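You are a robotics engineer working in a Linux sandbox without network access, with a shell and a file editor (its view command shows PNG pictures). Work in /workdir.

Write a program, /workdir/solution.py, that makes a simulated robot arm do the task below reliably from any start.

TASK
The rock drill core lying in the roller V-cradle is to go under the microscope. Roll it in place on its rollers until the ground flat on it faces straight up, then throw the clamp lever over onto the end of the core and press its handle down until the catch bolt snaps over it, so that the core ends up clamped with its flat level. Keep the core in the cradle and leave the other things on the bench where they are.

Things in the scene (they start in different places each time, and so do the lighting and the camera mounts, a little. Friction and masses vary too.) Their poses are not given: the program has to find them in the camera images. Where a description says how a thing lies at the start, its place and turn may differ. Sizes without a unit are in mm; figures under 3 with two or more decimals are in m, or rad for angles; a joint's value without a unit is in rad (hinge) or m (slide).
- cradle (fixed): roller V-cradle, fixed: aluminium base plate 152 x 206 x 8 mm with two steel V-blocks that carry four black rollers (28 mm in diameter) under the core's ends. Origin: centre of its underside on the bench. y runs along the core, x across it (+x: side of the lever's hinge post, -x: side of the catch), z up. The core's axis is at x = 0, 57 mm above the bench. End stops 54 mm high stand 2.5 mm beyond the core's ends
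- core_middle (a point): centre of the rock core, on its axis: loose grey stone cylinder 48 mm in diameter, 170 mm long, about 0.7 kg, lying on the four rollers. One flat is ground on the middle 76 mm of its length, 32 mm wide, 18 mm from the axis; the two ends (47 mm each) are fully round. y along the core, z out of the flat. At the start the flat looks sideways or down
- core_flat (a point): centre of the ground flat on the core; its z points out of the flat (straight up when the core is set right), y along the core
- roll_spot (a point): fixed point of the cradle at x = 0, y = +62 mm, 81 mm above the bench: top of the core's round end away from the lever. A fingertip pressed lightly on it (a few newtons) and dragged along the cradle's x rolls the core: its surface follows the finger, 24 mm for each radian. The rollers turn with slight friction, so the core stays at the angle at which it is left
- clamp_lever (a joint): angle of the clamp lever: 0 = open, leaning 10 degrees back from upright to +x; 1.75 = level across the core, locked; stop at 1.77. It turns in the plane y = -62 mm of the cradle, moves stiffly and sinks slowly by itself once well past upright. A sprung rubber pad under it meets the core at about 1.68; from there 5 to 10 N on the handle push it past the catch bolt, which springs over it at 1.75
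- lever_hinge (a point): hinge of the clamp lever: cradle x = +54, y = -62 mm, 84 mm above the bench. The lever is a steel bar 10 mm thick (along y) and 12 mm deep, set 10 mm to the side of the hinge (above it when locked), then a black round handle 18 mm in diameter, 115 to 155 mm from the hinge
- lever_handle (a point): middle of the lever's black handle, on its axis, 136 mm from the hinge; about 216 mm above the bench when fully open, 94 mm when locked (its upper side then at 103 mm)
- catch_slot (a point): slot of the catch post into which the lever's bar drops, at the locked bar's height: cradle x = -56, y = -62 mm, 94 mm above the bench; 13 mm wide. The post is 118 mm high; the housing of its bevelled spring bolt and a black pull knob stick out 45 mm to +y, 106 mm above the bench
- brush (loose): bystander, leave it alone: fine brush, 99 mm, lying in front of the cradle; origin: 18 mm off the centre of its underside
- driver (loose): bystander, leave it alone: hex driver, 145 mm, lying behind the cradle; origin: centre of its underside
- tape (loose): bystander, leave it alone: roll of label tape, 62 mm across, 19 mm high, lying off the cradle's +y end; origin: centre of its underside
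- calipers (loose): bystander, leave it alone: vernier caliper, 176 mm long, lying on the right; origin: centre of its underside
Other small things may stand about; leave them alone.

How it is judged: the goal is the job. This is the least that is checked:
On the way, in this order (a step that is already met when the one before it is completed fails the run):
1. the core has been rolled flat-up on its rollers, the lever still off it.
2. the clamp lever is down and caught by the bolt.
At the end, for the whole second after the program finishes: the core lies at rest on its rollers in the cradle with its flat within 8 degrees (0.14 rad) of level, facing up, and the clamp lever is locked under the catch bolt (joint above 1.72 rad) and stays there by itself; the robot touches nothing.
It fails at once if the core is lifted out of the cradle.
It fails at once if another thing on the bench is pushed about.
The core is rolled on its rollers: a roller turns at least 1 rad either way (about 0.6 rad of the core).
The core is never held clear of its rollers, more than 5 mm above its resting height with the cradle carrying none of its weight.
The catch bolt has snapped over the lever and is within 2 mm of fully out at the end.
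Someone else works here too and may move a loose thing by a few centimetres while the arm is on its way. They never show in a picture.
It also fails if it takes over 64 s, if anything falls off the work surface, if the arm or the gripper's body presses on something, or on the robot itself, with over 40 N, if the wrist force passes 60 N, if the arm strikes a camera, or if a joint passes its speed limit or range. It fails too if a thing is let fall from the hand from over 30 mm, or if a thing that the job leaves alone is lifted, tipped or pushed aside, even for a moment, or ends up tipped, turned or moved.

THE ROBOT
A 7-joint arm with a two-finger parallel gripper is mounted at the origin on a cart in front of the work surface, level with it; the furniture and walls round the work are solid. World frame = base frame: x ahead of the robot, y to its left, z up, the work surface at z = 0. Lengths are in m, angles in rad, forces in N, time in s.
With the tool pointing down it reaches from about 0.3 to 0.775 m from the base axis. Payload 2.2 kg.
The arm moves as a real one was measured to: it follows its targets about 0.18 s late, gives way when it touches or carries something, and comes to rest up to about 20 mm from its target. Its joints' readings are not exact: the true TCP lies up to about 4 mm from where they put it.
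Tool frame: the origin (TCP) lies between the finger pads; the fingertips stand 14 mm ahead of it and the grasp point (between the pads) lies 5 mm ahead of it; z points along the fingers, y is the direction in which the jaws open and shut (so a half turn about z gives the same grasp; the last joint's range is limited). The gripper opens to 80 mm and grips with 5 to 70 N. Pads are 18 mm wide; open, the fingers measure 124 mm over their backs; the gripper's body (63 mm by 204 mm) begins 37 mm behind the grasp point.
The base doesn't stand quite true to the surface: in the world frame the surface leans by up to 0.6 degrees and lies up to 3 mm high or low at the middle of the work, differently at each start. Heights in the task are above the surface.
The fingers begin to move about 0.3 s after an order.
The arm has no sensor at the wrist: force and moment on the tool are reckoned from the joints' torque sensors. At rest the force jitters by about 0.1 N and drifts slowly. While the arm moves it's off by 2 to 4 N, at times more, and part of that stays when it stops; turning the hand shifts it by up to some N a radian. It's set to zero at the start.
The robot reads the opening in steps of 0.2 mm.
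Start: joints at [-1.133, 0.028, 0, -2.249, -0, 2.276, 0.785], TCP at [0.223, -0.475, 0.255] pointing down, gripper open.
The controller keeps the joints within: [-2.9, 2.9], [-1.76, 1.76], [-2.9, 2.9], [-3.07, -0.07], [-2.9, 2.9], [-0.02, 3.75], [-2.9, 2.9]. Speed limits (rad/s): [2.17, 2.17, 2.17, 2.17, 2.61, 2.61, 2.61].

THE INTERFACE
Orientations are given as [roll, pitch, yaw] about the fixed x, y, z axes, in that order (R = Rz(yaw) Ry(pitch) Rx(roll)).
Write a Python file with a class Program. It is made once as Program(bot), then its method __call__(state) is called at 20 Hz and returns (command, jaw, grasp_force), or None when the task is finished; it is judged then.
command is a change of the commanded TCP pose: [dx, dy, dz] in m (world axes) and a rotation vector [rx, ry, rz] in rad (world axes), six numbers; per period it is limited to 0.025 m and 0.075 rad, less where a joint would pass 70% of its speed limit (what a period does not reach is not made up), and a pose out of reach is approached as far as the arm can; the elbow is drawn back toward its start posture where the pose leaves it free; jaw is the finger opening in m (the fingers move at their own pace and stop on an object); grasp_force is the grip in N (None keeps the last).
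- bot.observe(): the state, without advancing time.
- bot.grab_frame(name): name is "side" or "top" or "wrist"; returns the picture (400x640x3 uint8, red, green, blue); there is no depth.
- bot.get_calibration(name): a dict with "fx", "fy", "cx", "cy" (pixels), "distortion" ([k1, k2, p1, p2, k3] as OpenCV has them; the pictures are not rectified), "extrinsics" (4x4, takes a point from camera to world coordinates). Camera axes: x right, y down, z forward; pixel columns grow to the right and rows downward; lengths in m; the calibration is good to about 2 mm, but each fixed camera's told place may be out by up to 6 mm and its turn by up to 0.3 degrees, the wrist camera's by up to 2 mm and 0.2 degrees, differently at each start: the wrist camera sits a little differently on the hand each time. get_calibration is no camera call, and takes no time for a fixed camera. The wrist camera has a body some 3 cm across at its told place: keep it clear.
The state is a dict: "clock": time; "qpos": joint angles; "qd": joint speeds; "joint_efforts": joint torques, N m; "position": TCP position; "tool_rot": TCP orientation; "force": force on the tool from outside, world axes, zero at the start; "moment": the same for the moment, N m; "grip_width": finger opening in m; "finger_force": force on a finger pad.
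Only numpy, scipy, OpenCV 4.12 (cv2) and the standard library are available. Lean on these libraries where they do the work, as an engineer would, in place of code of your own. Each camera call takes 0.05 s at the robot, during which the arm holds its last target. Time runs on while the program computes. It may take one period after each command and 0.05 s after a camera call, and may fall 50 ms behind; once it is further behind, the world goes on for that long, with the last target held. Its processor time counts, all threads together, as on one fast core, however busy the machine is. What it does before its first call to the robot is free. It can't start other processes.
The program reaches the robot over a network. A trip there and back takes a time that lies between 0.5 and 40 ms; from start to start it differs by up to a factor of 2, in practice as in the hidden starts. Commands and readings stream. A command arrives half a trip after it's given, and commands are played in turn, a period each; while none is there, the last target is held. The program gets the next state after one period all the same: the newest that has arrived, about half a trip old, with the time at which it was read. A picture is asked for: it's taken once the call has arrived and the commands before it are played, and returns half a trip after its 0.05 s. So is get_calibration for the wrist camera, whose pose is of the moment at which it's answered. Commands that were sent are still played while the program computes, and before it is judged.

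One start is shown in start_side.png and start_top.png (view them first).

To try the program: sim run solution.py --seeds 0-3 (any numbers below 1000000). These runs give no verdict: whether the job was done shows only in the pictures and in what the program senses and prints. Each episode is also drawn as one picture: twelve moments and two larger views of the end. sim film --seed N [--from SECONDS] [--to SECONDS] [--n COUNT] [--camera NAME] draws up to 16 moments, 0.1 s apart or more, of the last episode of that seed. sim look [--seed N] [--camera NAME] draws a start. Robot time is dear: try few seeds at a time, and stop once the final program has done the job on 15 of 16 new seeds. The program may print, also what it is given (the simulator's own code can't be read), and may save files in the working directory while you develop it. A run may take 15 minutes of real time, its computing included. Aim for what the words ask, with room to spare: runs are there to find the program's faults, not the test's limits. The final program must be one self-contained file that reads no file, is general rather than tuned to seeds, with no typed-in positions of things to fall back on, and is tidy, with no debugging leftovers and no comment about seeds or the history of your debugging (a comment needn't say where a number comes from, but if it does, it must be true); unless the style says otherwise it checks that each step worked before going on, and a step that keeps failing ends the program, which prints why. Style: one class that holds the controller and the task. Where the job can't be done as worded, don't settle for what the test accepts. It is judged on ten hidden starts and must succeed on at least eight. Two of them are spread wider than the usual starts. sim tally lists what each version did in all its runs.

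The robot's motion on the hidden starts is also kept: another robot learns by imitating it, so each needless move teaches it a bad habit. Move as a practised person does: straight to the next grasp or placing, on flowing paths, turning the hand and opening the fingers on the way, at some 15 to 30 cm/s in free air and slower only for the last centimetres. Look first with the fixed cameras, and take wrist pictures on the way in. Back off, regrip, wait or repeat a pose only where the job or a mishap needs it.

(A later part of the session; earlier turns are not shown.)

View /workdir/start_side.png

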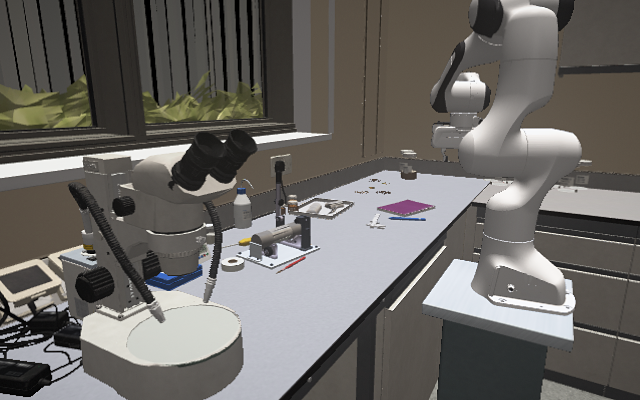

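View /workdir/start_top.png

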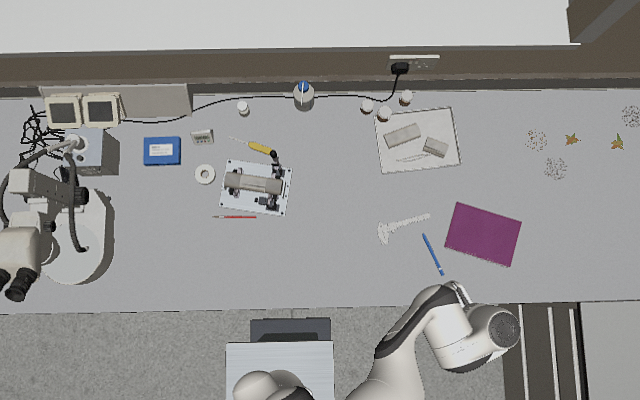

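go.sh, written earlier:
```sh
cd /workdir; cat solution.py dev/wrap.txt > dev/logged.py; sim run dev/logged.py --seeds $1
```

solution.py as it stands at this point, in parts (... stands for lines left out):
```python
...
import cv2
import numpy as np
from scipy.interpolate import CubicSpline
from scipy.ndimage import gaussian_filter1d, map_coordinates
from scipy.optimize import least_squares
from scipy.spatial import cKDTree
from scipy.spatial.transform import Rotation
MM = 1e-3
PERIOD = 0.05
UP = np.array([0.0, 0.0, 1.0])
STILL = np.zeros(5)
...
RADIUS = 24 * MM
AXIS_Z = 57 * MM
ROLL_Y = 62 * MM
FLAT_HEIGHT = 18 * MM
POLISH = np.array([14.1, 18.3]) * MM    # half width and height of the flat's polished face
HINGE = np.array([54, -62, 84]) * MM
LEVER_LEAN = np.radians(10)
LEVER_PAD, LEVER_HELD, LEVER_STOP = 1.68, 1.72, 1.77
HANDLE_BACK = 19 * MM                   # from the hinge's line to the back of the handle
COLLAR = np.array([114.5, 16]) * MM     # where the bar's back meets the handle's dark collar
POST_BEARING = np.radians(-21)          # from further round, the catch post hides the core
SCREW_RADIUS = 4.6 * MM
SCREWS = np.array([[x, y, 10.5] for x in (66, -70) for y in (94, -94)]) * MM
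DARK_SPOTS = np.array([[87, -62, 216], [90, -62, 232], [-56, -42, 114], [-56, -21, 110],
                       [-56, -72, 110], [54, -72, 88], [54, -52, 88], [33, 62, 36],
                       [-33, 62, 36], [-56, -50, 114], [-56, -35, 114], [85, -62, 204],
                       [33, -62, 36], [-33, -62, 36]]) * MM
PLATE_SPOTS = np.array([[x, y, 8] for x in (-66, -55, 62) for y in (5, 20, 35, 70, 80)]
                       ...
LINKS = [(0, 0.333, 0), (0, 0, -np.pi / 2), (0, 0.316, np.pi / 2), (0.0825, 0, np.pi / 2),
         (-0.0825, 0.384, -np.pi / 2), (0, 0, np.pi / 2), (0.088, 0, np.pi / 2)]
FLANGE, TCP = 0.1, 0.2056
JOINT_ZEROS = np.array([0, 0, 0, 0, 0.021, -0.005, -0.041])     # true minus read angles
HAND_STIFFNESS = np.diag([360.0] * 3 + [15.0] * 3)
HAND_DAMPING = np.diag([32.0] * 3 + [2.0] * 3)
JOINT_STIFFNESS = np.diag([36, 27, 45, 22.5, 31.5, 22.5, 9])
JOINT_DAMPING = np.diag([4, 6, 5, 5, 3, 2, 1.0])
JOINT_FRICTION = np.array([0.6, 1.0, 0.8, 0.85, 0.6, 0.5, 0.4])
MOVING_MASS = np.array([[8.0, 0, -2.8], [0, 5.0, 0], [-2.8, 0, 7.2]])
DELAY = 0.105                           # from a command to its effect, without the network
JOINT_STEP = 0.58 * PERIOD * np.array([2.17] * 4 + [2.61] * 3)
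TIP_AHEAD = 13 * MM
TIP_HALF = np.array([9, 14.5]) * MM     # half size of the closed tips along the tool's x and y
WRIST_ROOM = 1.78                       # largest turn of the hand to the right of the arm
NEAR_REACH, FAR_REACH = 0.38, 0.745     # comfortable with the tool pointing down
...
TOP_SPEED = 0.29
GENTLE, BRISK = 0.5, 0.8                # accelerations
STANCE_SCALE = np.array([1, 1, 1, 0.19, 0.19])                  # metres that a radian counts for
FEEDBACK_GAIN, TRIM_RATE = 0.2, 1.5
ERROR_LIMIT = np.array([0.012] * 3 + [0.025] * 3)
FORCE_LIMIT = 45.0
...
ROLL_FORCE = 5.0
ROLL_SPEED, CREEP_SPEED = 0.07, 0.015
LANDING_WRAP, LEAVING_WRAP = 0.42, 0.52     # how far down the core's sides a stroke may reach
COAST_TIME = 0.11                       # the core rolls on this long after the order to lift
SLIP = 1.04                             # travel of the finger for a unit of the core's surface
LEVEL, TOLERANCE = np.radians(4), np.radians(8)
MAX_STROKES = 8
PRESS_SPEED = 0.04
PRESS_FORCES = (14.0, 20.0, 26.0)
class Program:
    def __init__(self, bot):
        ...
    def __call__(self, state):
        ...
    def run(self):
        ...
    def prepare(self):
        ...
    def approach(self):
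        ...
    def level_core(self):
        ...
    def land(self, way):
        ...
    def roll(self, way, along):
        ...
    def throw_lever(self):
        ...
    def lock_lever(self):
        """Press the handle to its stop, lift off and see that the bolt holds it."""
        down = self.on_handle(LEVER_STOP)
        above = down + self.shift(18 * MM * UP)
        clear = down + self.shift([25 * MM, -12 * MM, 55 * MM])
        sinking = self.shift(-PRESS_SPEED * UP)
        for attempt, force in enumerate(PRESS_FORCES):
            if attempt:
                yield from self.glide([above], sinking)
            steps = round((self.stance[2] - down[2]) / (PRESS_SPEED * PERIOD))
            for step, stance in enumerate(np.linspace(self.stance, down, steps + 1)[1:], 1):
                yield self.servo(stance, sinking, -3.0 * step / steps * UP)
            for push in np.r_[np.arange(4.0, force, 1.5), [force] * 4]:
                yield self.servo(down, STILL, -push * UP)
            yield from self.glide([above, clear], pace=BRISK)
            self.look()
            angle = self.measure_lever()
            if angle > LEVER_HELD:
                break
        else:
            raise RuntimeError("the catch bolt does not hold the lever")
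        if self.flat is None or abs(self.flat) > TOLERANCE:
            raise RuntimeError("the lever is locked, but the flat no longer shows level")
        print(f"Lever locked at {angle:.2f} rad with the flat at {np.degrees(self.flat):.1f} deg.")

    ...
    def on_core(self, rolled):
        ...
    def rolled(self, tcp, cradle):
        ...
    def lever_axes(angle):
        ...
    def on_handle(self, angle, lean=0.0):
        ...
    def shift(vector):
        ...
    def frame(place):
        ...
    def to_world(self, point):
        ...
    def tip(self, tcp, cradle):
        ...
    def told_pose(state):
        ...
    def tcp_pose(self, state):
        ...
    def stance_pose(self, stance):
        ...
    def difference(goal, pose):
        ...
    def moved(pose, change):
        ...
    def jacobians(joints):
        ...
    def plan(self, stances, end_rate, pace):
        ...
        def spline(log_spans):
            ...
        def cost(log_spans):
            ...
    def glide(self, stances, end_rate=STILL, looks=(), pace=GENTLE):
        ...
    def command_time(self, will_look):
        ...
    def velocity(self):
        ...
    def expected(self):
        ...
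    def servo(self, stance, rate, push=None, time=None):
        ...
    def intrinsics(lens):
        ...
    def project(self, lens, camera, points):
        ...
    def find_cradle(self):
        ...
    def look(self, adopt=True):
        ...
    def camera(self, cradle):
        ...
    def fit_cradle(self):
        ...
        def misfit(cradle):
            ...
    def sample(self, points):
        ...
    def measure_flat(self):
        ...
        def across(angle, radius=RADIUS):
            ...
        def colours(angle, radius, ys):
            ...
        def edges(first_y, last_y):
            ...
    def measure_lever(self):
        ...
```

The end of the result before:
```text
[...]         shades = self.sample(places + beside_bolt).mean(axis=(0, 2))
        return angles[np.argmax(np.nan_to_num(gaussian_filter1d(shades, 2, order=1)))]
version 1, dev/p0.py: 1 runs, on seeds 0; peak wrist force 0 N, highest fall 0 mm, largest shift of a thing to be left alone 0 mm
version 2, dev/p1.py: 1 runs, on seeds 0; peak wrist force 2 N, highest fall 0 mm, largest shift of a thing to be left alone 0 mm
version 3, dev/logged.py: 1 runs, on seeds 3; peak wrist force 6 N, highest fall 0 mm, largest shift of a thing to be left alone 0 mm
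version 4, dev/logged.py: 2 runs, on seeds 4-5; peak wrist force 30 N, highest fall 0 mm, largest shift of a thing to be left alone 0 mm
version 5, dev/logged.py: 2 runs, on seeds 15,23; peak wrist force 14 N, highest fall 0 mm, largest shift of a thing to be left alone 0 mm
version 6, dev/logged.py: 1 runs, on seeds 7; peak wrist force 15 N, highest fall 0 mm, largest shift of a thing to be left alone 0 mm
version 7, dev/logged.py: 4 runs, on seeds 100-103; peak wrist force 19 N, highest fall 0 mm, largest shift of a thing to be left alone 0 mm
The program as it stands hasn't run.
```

```bash
cd /workdir && sed -n 298,390p solution.py; cat dev/go.sh dev/wrap.txt dev/replay.py; ls dev/runs
```

```text

    @staticmethod
    def shift(vector):
        """A change of stance that leaves the hand's orientation as it is."""
        return np.r_[vector, 0.0, 0.0]

    @staticmethod
    def frame(place):
        """4x4 pose for x, y, z and a turn about the vertical."""
        c, s = np.cos(place[3]), np.sin(place[3])
        return np.array([[c, -s, 0, place[0]], [s, c, 0, place[1]], [0, 0, 1, place[2]], [0, 0, 0, 1]])

    def to_world(self, point):
        return (self.frame(self.cradle) @ np.r_[point, 1])[:3]

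    def tip(self, tcp, cradle):
        """Centre of the fingertips in the frame of this cradle pose."""
        return np.linalg.solve(self.frame(cradle), tcp @ [0, 0, TIP_AHEAD, 1])[:3]

    @staticmethod
    def told_pose(state):
        pose = np.eye(4)
        pose[:3, :3] = Rotation.from_euler("xyz", state["tool_rot"]).as_matrix()
        pose[:3, 3] = state["position"]
        return pose

    def tcp_pose(self, state):
        """The TCP's pose, corrected for the joints' zero errors."""
        return self.moved(self.told_pose(state), self.jacobians(state["qpos"])[1] @ JOINT_ZEROS)

    def stance_pose(self, stance):
        """The TCP's pose in the world for a stance."""
        pose = np.eye(4)
        pose[:3, :3] = Rotation.from_euler("xyz", [np.pi, -stance[4], stance[3]]).as_matrix()
        pose[:3, 3] = stance[:3] - TIP_AHEAD * pose[:3, 2]
        return self.frame(self.cradle) @ pose

    @staticmethod
    def difference(goal, pose):
        """Shift and rotation vector, in world axes, that take pose to goal."""
        turn = Rotation.from_matrix(goal[:3, :3] @ pose[:3, :3].T).as_rotvec()
        return np.r_[goal[:3, 3] - pose[:3, 3], turn]

    @staticmethod
    def moved(pose, change):
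        """The pose after a shift and a rotation vector in world axes."""
        result = np.eye(4)
        result[:3, :3] = Rotation.from_rotvec(change[3:]).as_matrix() @ pose[:3, :3]
        result[:3, 3] = pose[:3, 3] + change[:3]
        return result

    @staticmethod
    def jacobians(joints):
        """The Jacobians of the flange and of the TCP."""
        pose, axes, origins = np.eye(4), [], []
        for (a, d, alpha), angle in zip(LINKS, joints):
            ca, sa, c, s = np.cos(alpha), np.sin(alpha), np.cos(angle), np.sin(angle)
            pose = pose @ [[c, -s, 0, a], [s * ca, c * ca, -sa, -d * sa],
                           [s * sa, c * sa, ca, d * ca], [0, 0, 0, 1]]
            axes.append(pose[:3, 2])
            origins.append(pose[:3, 3])
        return [np.c_[np.cross(axes, origins[-1] + length * axes[-1] - origins), axes].T
                for length in (FLANGE, TCP)]

    # ---------------------------------------------------------- controller

    def plan(self, stances, end_rate, pace):
        """The spline from the present motion through the stances, timed for about this acceleration."""
        points = np.array([self.stance, *stances])

        def spline(log_spans):
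            knots = np.r_[0, np.cumsum(np.exp(log_spans))]
            return CubicSpline(knots, points, bc_type=((1, self.rate), (1, end_rate)))

        def cost(log_spans):
            path, spans = spline(log_spans), np.exp(log_spans)[:, None]
            times = path.x[:-1, None] + spans * [0.21, 0.79]
            haste = np.maximum(np.linalg.norm(path(times, 1) * STANCE_SCALE, axis=2) - TOP_SPEED, 0)
            effort = (path(times, 2) * STANCE_SCALE).reshape(len(spans), -1)
            return (np.sqrt(spans / 2) * np.c_[effort, 10 * haste, np.full_like(haste, pace)]).ravel()

        lengths = np.linalg.norm(np.diff(points, axis=0) * STANCE_SCALE, axis=1)
        guess = np.log(0.15 + lengths / TOP_SPEED)
        return spline(least_squares(cost, guess, ftol=1e-3, max_nfev=10).x)

    def glide(self, stances, end_rate=STILL, looks=(), pace=GENTLE):
        """Flow through the stances, taking wrist pictures at the given times before the end."""
        path = self.plan(stances, end_rate, pace)
        duration = path.x[-1]
        looks = [duration - early for early in looks]
        start, time = self.history[-1][0], 0.0
        while time < duration - PERIOD / 2:
            will_look = bool(looks) and self.state["clock"] - start >= looks[0] - PERIOD / 2
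cd /workdir; cat solution.py dev/wrap.txt > dev/logged.py; sim run dev/logged.py --seeds $1

import pickle, os, time
_P = Program
class _Spy:
    def __init__(s, bot): s.bot = bot; s.top = {}
    def observe(s): return s.bot.observe()
    def get_calibration(s, n):
        s.top[n + '_cal'] = c = s.bot.get_calibration(n); return c
    def grab_frame(s, n):
        im = s.bot.grab_frame(n)
        if n != 'wrist': s.top[n] = im
        return im
class Program(_P):
    def __init__(s, bot):
        _P.__init__(s, _Spy(bot)); s.log = []; s.pics = []
    def phase(s):
        g = s.job; n = []
        while g is not None: n.append(g.__name__); g = g.gi_yieldfrom
        return '/'.join(n[1:])
    def look(s, adopt=True):
        b = s.state; c0 = s.cradle.copy(); se = adopt
        _P.look(s, adopt)
        s.pics.append(dict(im=s.picture, before=b, after=s.state, seen=s.seen_from, c0=c0, search=se, cradle=s.sighted.copy(), flat=s.flat, i=len(s.log)))
    def __call__(s, st):
        t = time.process_time(); r = _P.__call__(s, st); t = time.process_time() - t
        s.log.append(dict(st=s.state, cradle=s.cradle.copy(), stance=s.stance, exp=s.expected(), tip=s.tip(s.tcp_pose(s.state), s.cradle), target=s.target, trim=s.trim, ph=s.phase(), cpu=t, rolled=s.rolled(s.tcp_pose(s.state), s.cradle)))
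        if r is None:
            i = len(os.listdir('/workdir/dev/runs'))
            pickle.dump(dict(log=s.log, pics=s.pics, top=s.bot.top, mount=s.mount, turn=s.roll_turn), open(f'/workdir/dev/runs/r{i}.pkl', 'wb')); print('saved', i)
        return r
from common import *
import sys,time;sys.path.insert(0,'/workdir')
from solution import Program
class B:
    def grab_frame(s,n):return s.k['im']
    def observe(s):return s.k['after']
def replay(r):
    d=pickle.load(open(f'/workdir/dev/runs/r{r}.pkl','rb'));bot=B();p=Program(bot);p.lens=d['top']['wrist_cal'];p.mount=d['mount'];p.tip_half=np.abs([np.cos(d['turn']),np.sin(d['turn'])])@[.009,.0145];p.cradle=d['pics'][0]['c0']
    for k in d['pics']:
        bot.k=k;p.state=k['before'];p.dbg=None;c0=p.cradle;p.look();yield d,p,k,p.sighted is c0
if __name__=='__main__':
  for r in sys.argv[1:]:
    print('run',r)
    for d,p,k,nofit in replay(r):
        f=p.flat;ph=d['log'][min(k['i'],len(d['log'])-1)]['ph'];s='';tip=p.tip(p.seen_from,p.sighted)
        if p.dbg:
            sc=p.dbg[1];b=sc.argmax();far=np.abs((np.arange(720)-b+360)%720-360)>40;j=np.where(far,sc,-9).argmax();be=np.degrees(p.dbg[2])
            s=f'bear {be:5.1f} best {b/2-180+be:6.1f} gain {sc[b]-sc[0]:.2f} second {j/2-180+be:6.1f} margin {sc[b]-sc[j]:.2f} shift {p.dbg3[b]*1000:4.1f}'
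        print(f"{k['after']['clock']:5.2f} {ph[:4]}/{ph[-5:]} x{tip[0]*1000:4.0f} z{tip[2]*1000:4.0f}",'  None' if f is None else f'{np.degrees(f):6.1f}',f"f-s {'     -' if f is None else f'{np.degrees(f-p.rolled(p.seen_from,p.sighted)/.024):6.1f}'}",s,'NOFIT' if nofit else '',f'lever {p.measure_lever():.3f}' if tip[1]<0 and tip[2]<.17 else '')
r0.pkl
r1.pkl
r2.pkl
r3.pkl
r4.pkl
r5.pkl
r6.pkl
r7.pkl
r8.pkl
r9.pkl
```

```bash
cd /workdir/dev && cat > edge.py <<'E'
from replay import *
for r in (6,7,8,9):
    for d,p,k,nf in replay(r): pass
    cam=p.camera(p.sighted)
    for dx,dz in ((0,0),(10,0),(13,0),(10,8),(15,5)):
        c=cam.copy(); c[:3,3]+=np.array([dx,0,dz])*1e-3
        pts=np.array([[30,41,57],[30,64,57],[30,-8,57],[-70,-94,10.5],[-70,94,10.5],[-60.5,-64,100]])*1e-3
        print(r,dx,dz,np.round(p.project(p.lens,c,pts)).astype(int).tolist(), np.round(c[:3,3]*1000))
E
python3 edge.py
```

```text
6 0 0 [[118, -1], [70, 0], [225, -3], [386, 176], [99, 173], [350, 225]] [ 14. -51. 247.]
6 10 0 [[121, 22], [74, 24], [227, 21], [385, 190], [102, 187], [349, 246]] [ 24. -51. 247.]
6 13 0 [[122, 29], [75, 30], [227, 28], [385, 194], [103, 191], [349, 252]] [ 27. -51. 247.]
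6 10 8 [[129, 23], [83, 24], [230, 21], [383, 186], [108, 183], [348, 237]] [ 24. -51. 255.]
6 15 5 [[128, 34], [82, 35], [230, 33], [384, 194], [107, 191], [348, 250]] [ 29. -51. 252.]
7 0 0 [[116, 3], [68, 5], [222, -1], [386, 175], [99, 176], [349, 225]] [ 14. -52. 248.]
7 10 0 [[119, 26], [72, 28], [224, 23], [385, 190], [102, 190], [349, 246]] [ 24. -52. 248.]
7 13 0 [[120, 33], [73, 35], [224, 30], [385, 194], [103, 194], [349, 252]] [ 27. -52. 248.]
7 10 8 [[127, 26], [82, 28], [228, 24], [383, 185], [108, 186], [348, 237]] [ 24. -52. 256.]
7 15 5 [[126, 37], [80, 39], [227, 35], [383, 194], [108, 194], [348, 250]] [ 29. -52. 253.]
8 0 0 [[117, 1], [70, 3], [223, 0], [383, 177], [98, 173], [346, 226]] [ 16. -52. 249.]
8 10 0 [[120, 24], [73, 26], [225, 24], [382, 191], [101, 187], [345, 247]] [ 26. -52. 249.]
8 13 0 [[121, 31], [74, 32], [225, 31], [382, 195], [102, 191], [345, 252]] [ 29. -52. 249.]
8 10 8 [[128, 25], [83, 26], [229, 24], [380, 187], [107, 183], [344, 238]] [ 26. -52. 257.]
8 15 5 [[127, 36], [81, 37], [228, 35], [380, 195], [106, 191], [344, 251]] [ 31. -52. 254.]
9 0 0 [[110, 0], [63, 3], [217, -3], [382, 174], [96, 174], [344, 222]] [ 13. -54. 248.]
9 10 0 [[114, 24], [67, 26], [219, 21], [381, 188], [99, 188], [343, 243]] [ 23. -54. 248.]
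9 13 0 [[115, 30], [68, 32], [219, 28], [381, 192], [100, 193], [343, 249]] [ 26. -54. 248.]
9 10 8 [[122, 24], [77, 26], [223, 21], [379, 184], [105, 184], [342, 234]] [ 23. -54. 256.]
9 15 5 [[121, 35], [75, 37], [222, 32], [379, 192], [104, 193], [342, 247]] [ 28. -54. 253.]
```

```bash
cd /workdir && sed -i 's/clear = down + self.shift(\[25 \* MM, -12 \* MM, 55 \* MM\])/clear = down + self.shift([36 * MM, -12 * MM, 55 * MM])/' solution.py && grep -n "clear = " solution.py && sim run solution.py --seeds 200-203
```

```text
244:        clear = down + self.shift([36 * MM, -12 * MM, 55 * MM])
seed 200: ran (14.21 s)
  peaks (forces smoothed over 0.04 s; joint_speed as a share of its limit): {'wrist_N': 21.28, 'joint_speed': 0.51}
  printed:
    Flat at 0.7 deg after 1 stroke(s).
    Lever locked at 1.74 rad with the flat at 1.7 deg.
seed 201: ran (19.86 s)
  peaks (forces smoothed over 0.04 s; joint_speed as a share of its limit): {'wrist_N': 26.7, 'joint_speed': 0.5}
  printed:
    Flat at -1.3 deg after 2 stroke(s).
    Lever locked at 1.75 rad with the flat at -1.7 deg.
seed 202: ran (20.21 s)
  peaks (forces smoothed over 0.04 s; joint_speed as a share of its limit): {'wrist_N': 26.25, 'joint_speed': 0.48}
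  printed:
    Flat at -1.2 deg after 2 stroke(s).
    Lever locked at 1.76 rad with the flat at -1.4 deg.
seed 203: ran (12.43 s)
  peaks (forces smoothed over 0.04 s; joint_speed as a share of its limit): {'wrist_N': 15.63, 'joint_speed': 0.48}
  printed:
    Flat at -3.9 deg after 1 stroke(s).
    Lever locked at 1.75 rad with the flat at -3.6 deg.
seed 200 drawn, picture: /workdir/pics/film_16_200.png
seed 201 drawn, picture: /workdir/pics/film_16_201.png
seed 202 drawn, picture: /workdir/pics/film_16_202.png
seed 203 drawn, picture: /workdir/pics/film_16_203.png
4 run
```

View /workdir/pics/film_16_201.png

View /workdir/pics/film_16_202.png

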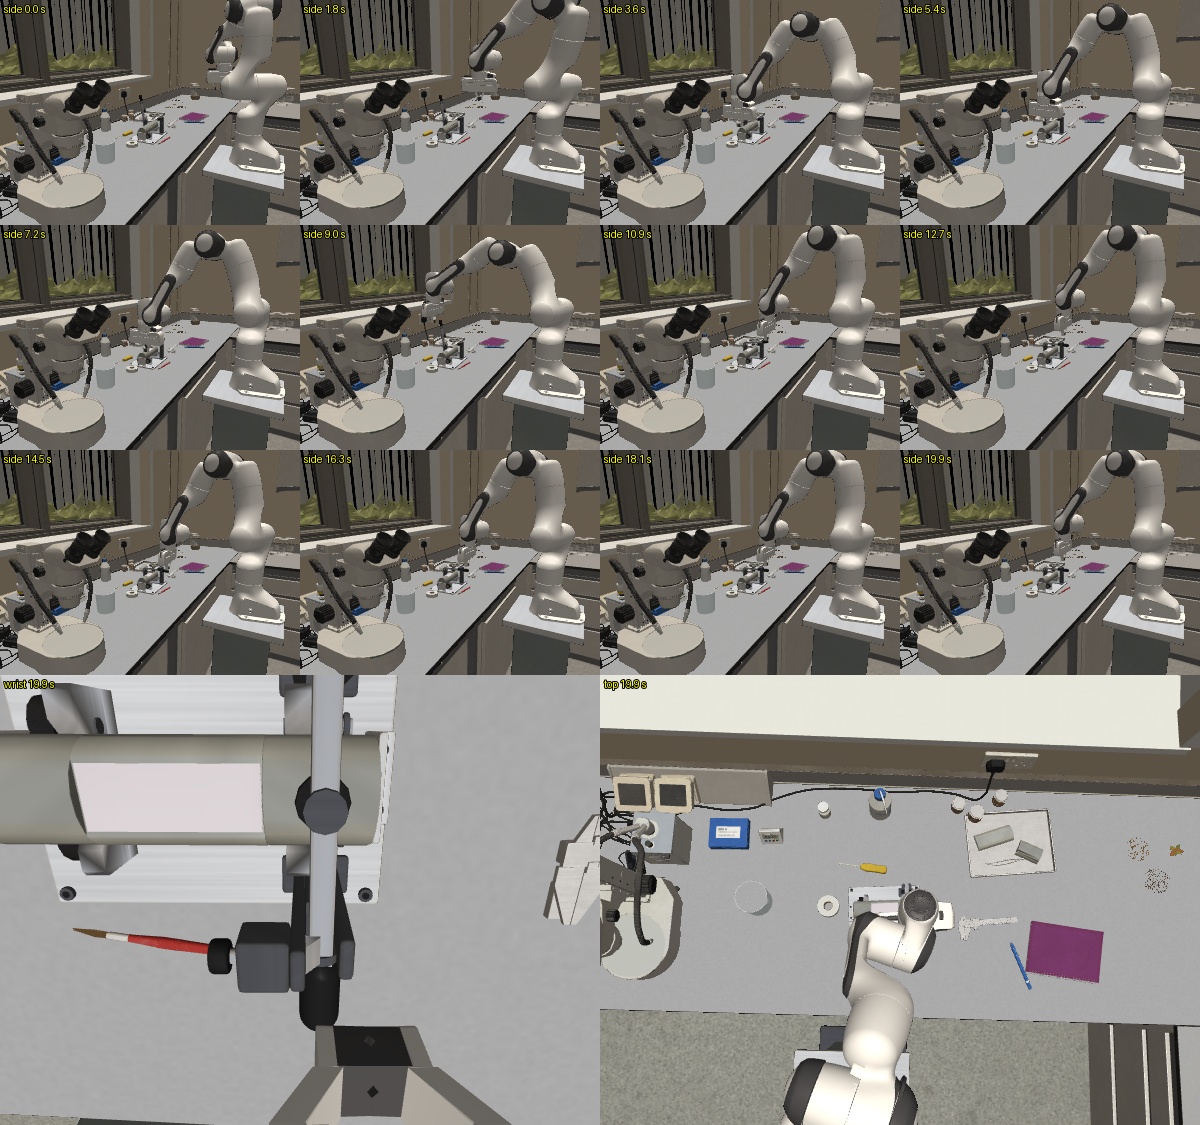

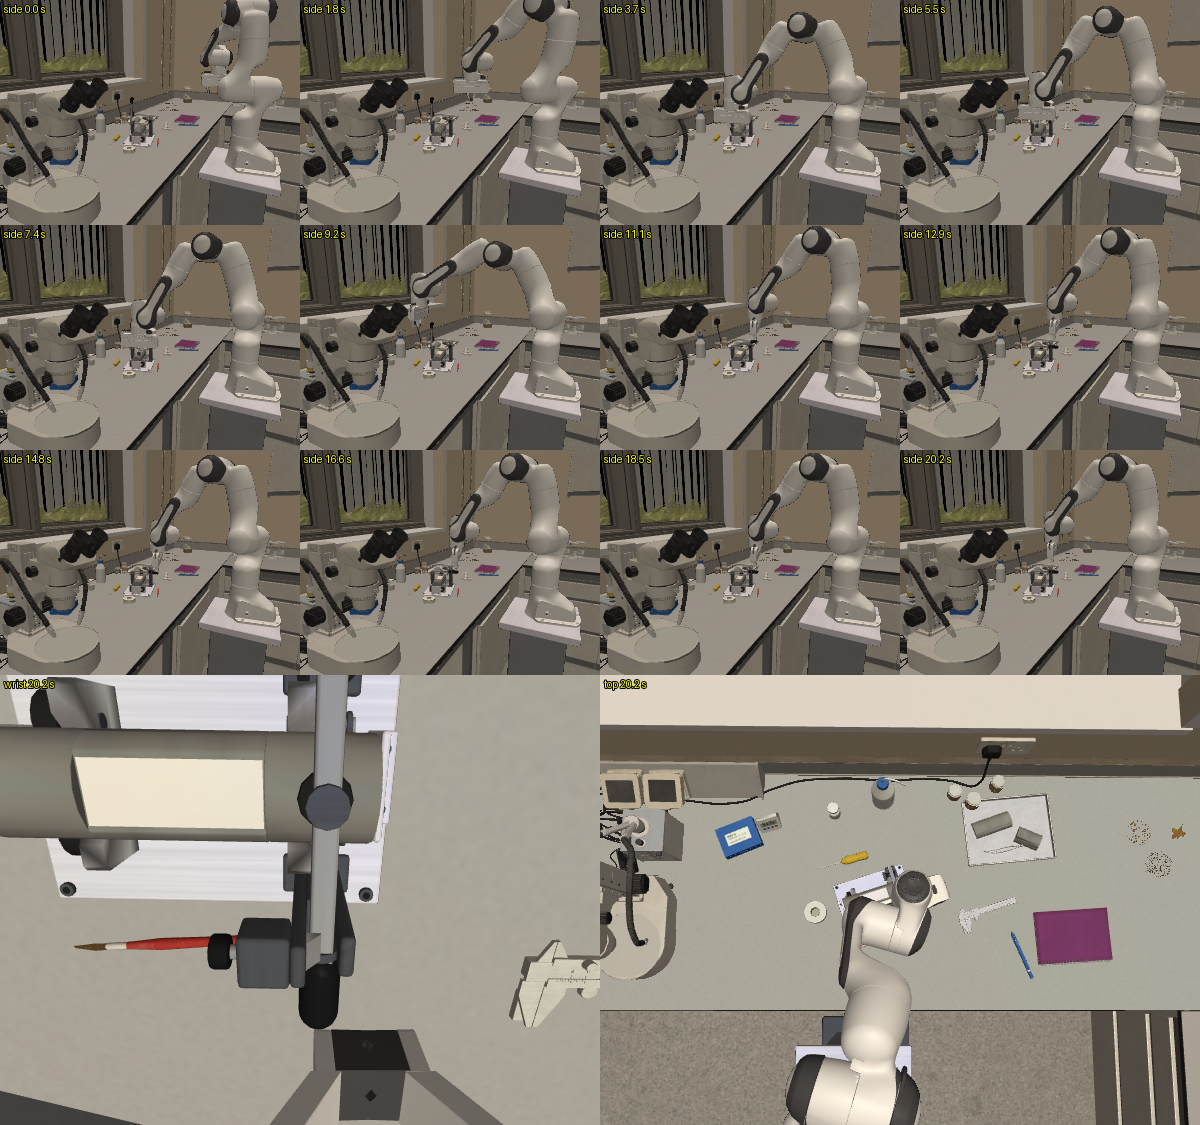

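```bash
cd /workdir && sim film --seed 201 --from 11.5 --to 17.5 --n 16 --camera wrist; sim film --seed 202 --from 11.8 --to 17.8 --n 16 --camera wrist
```

```text
picture: /workdir/pics/part_0_201.png
picture: /workdir/pics/part_1_202.png
```

View /workdir/pics/part_0_201.png

View /workdir/pics/part_1_202.png

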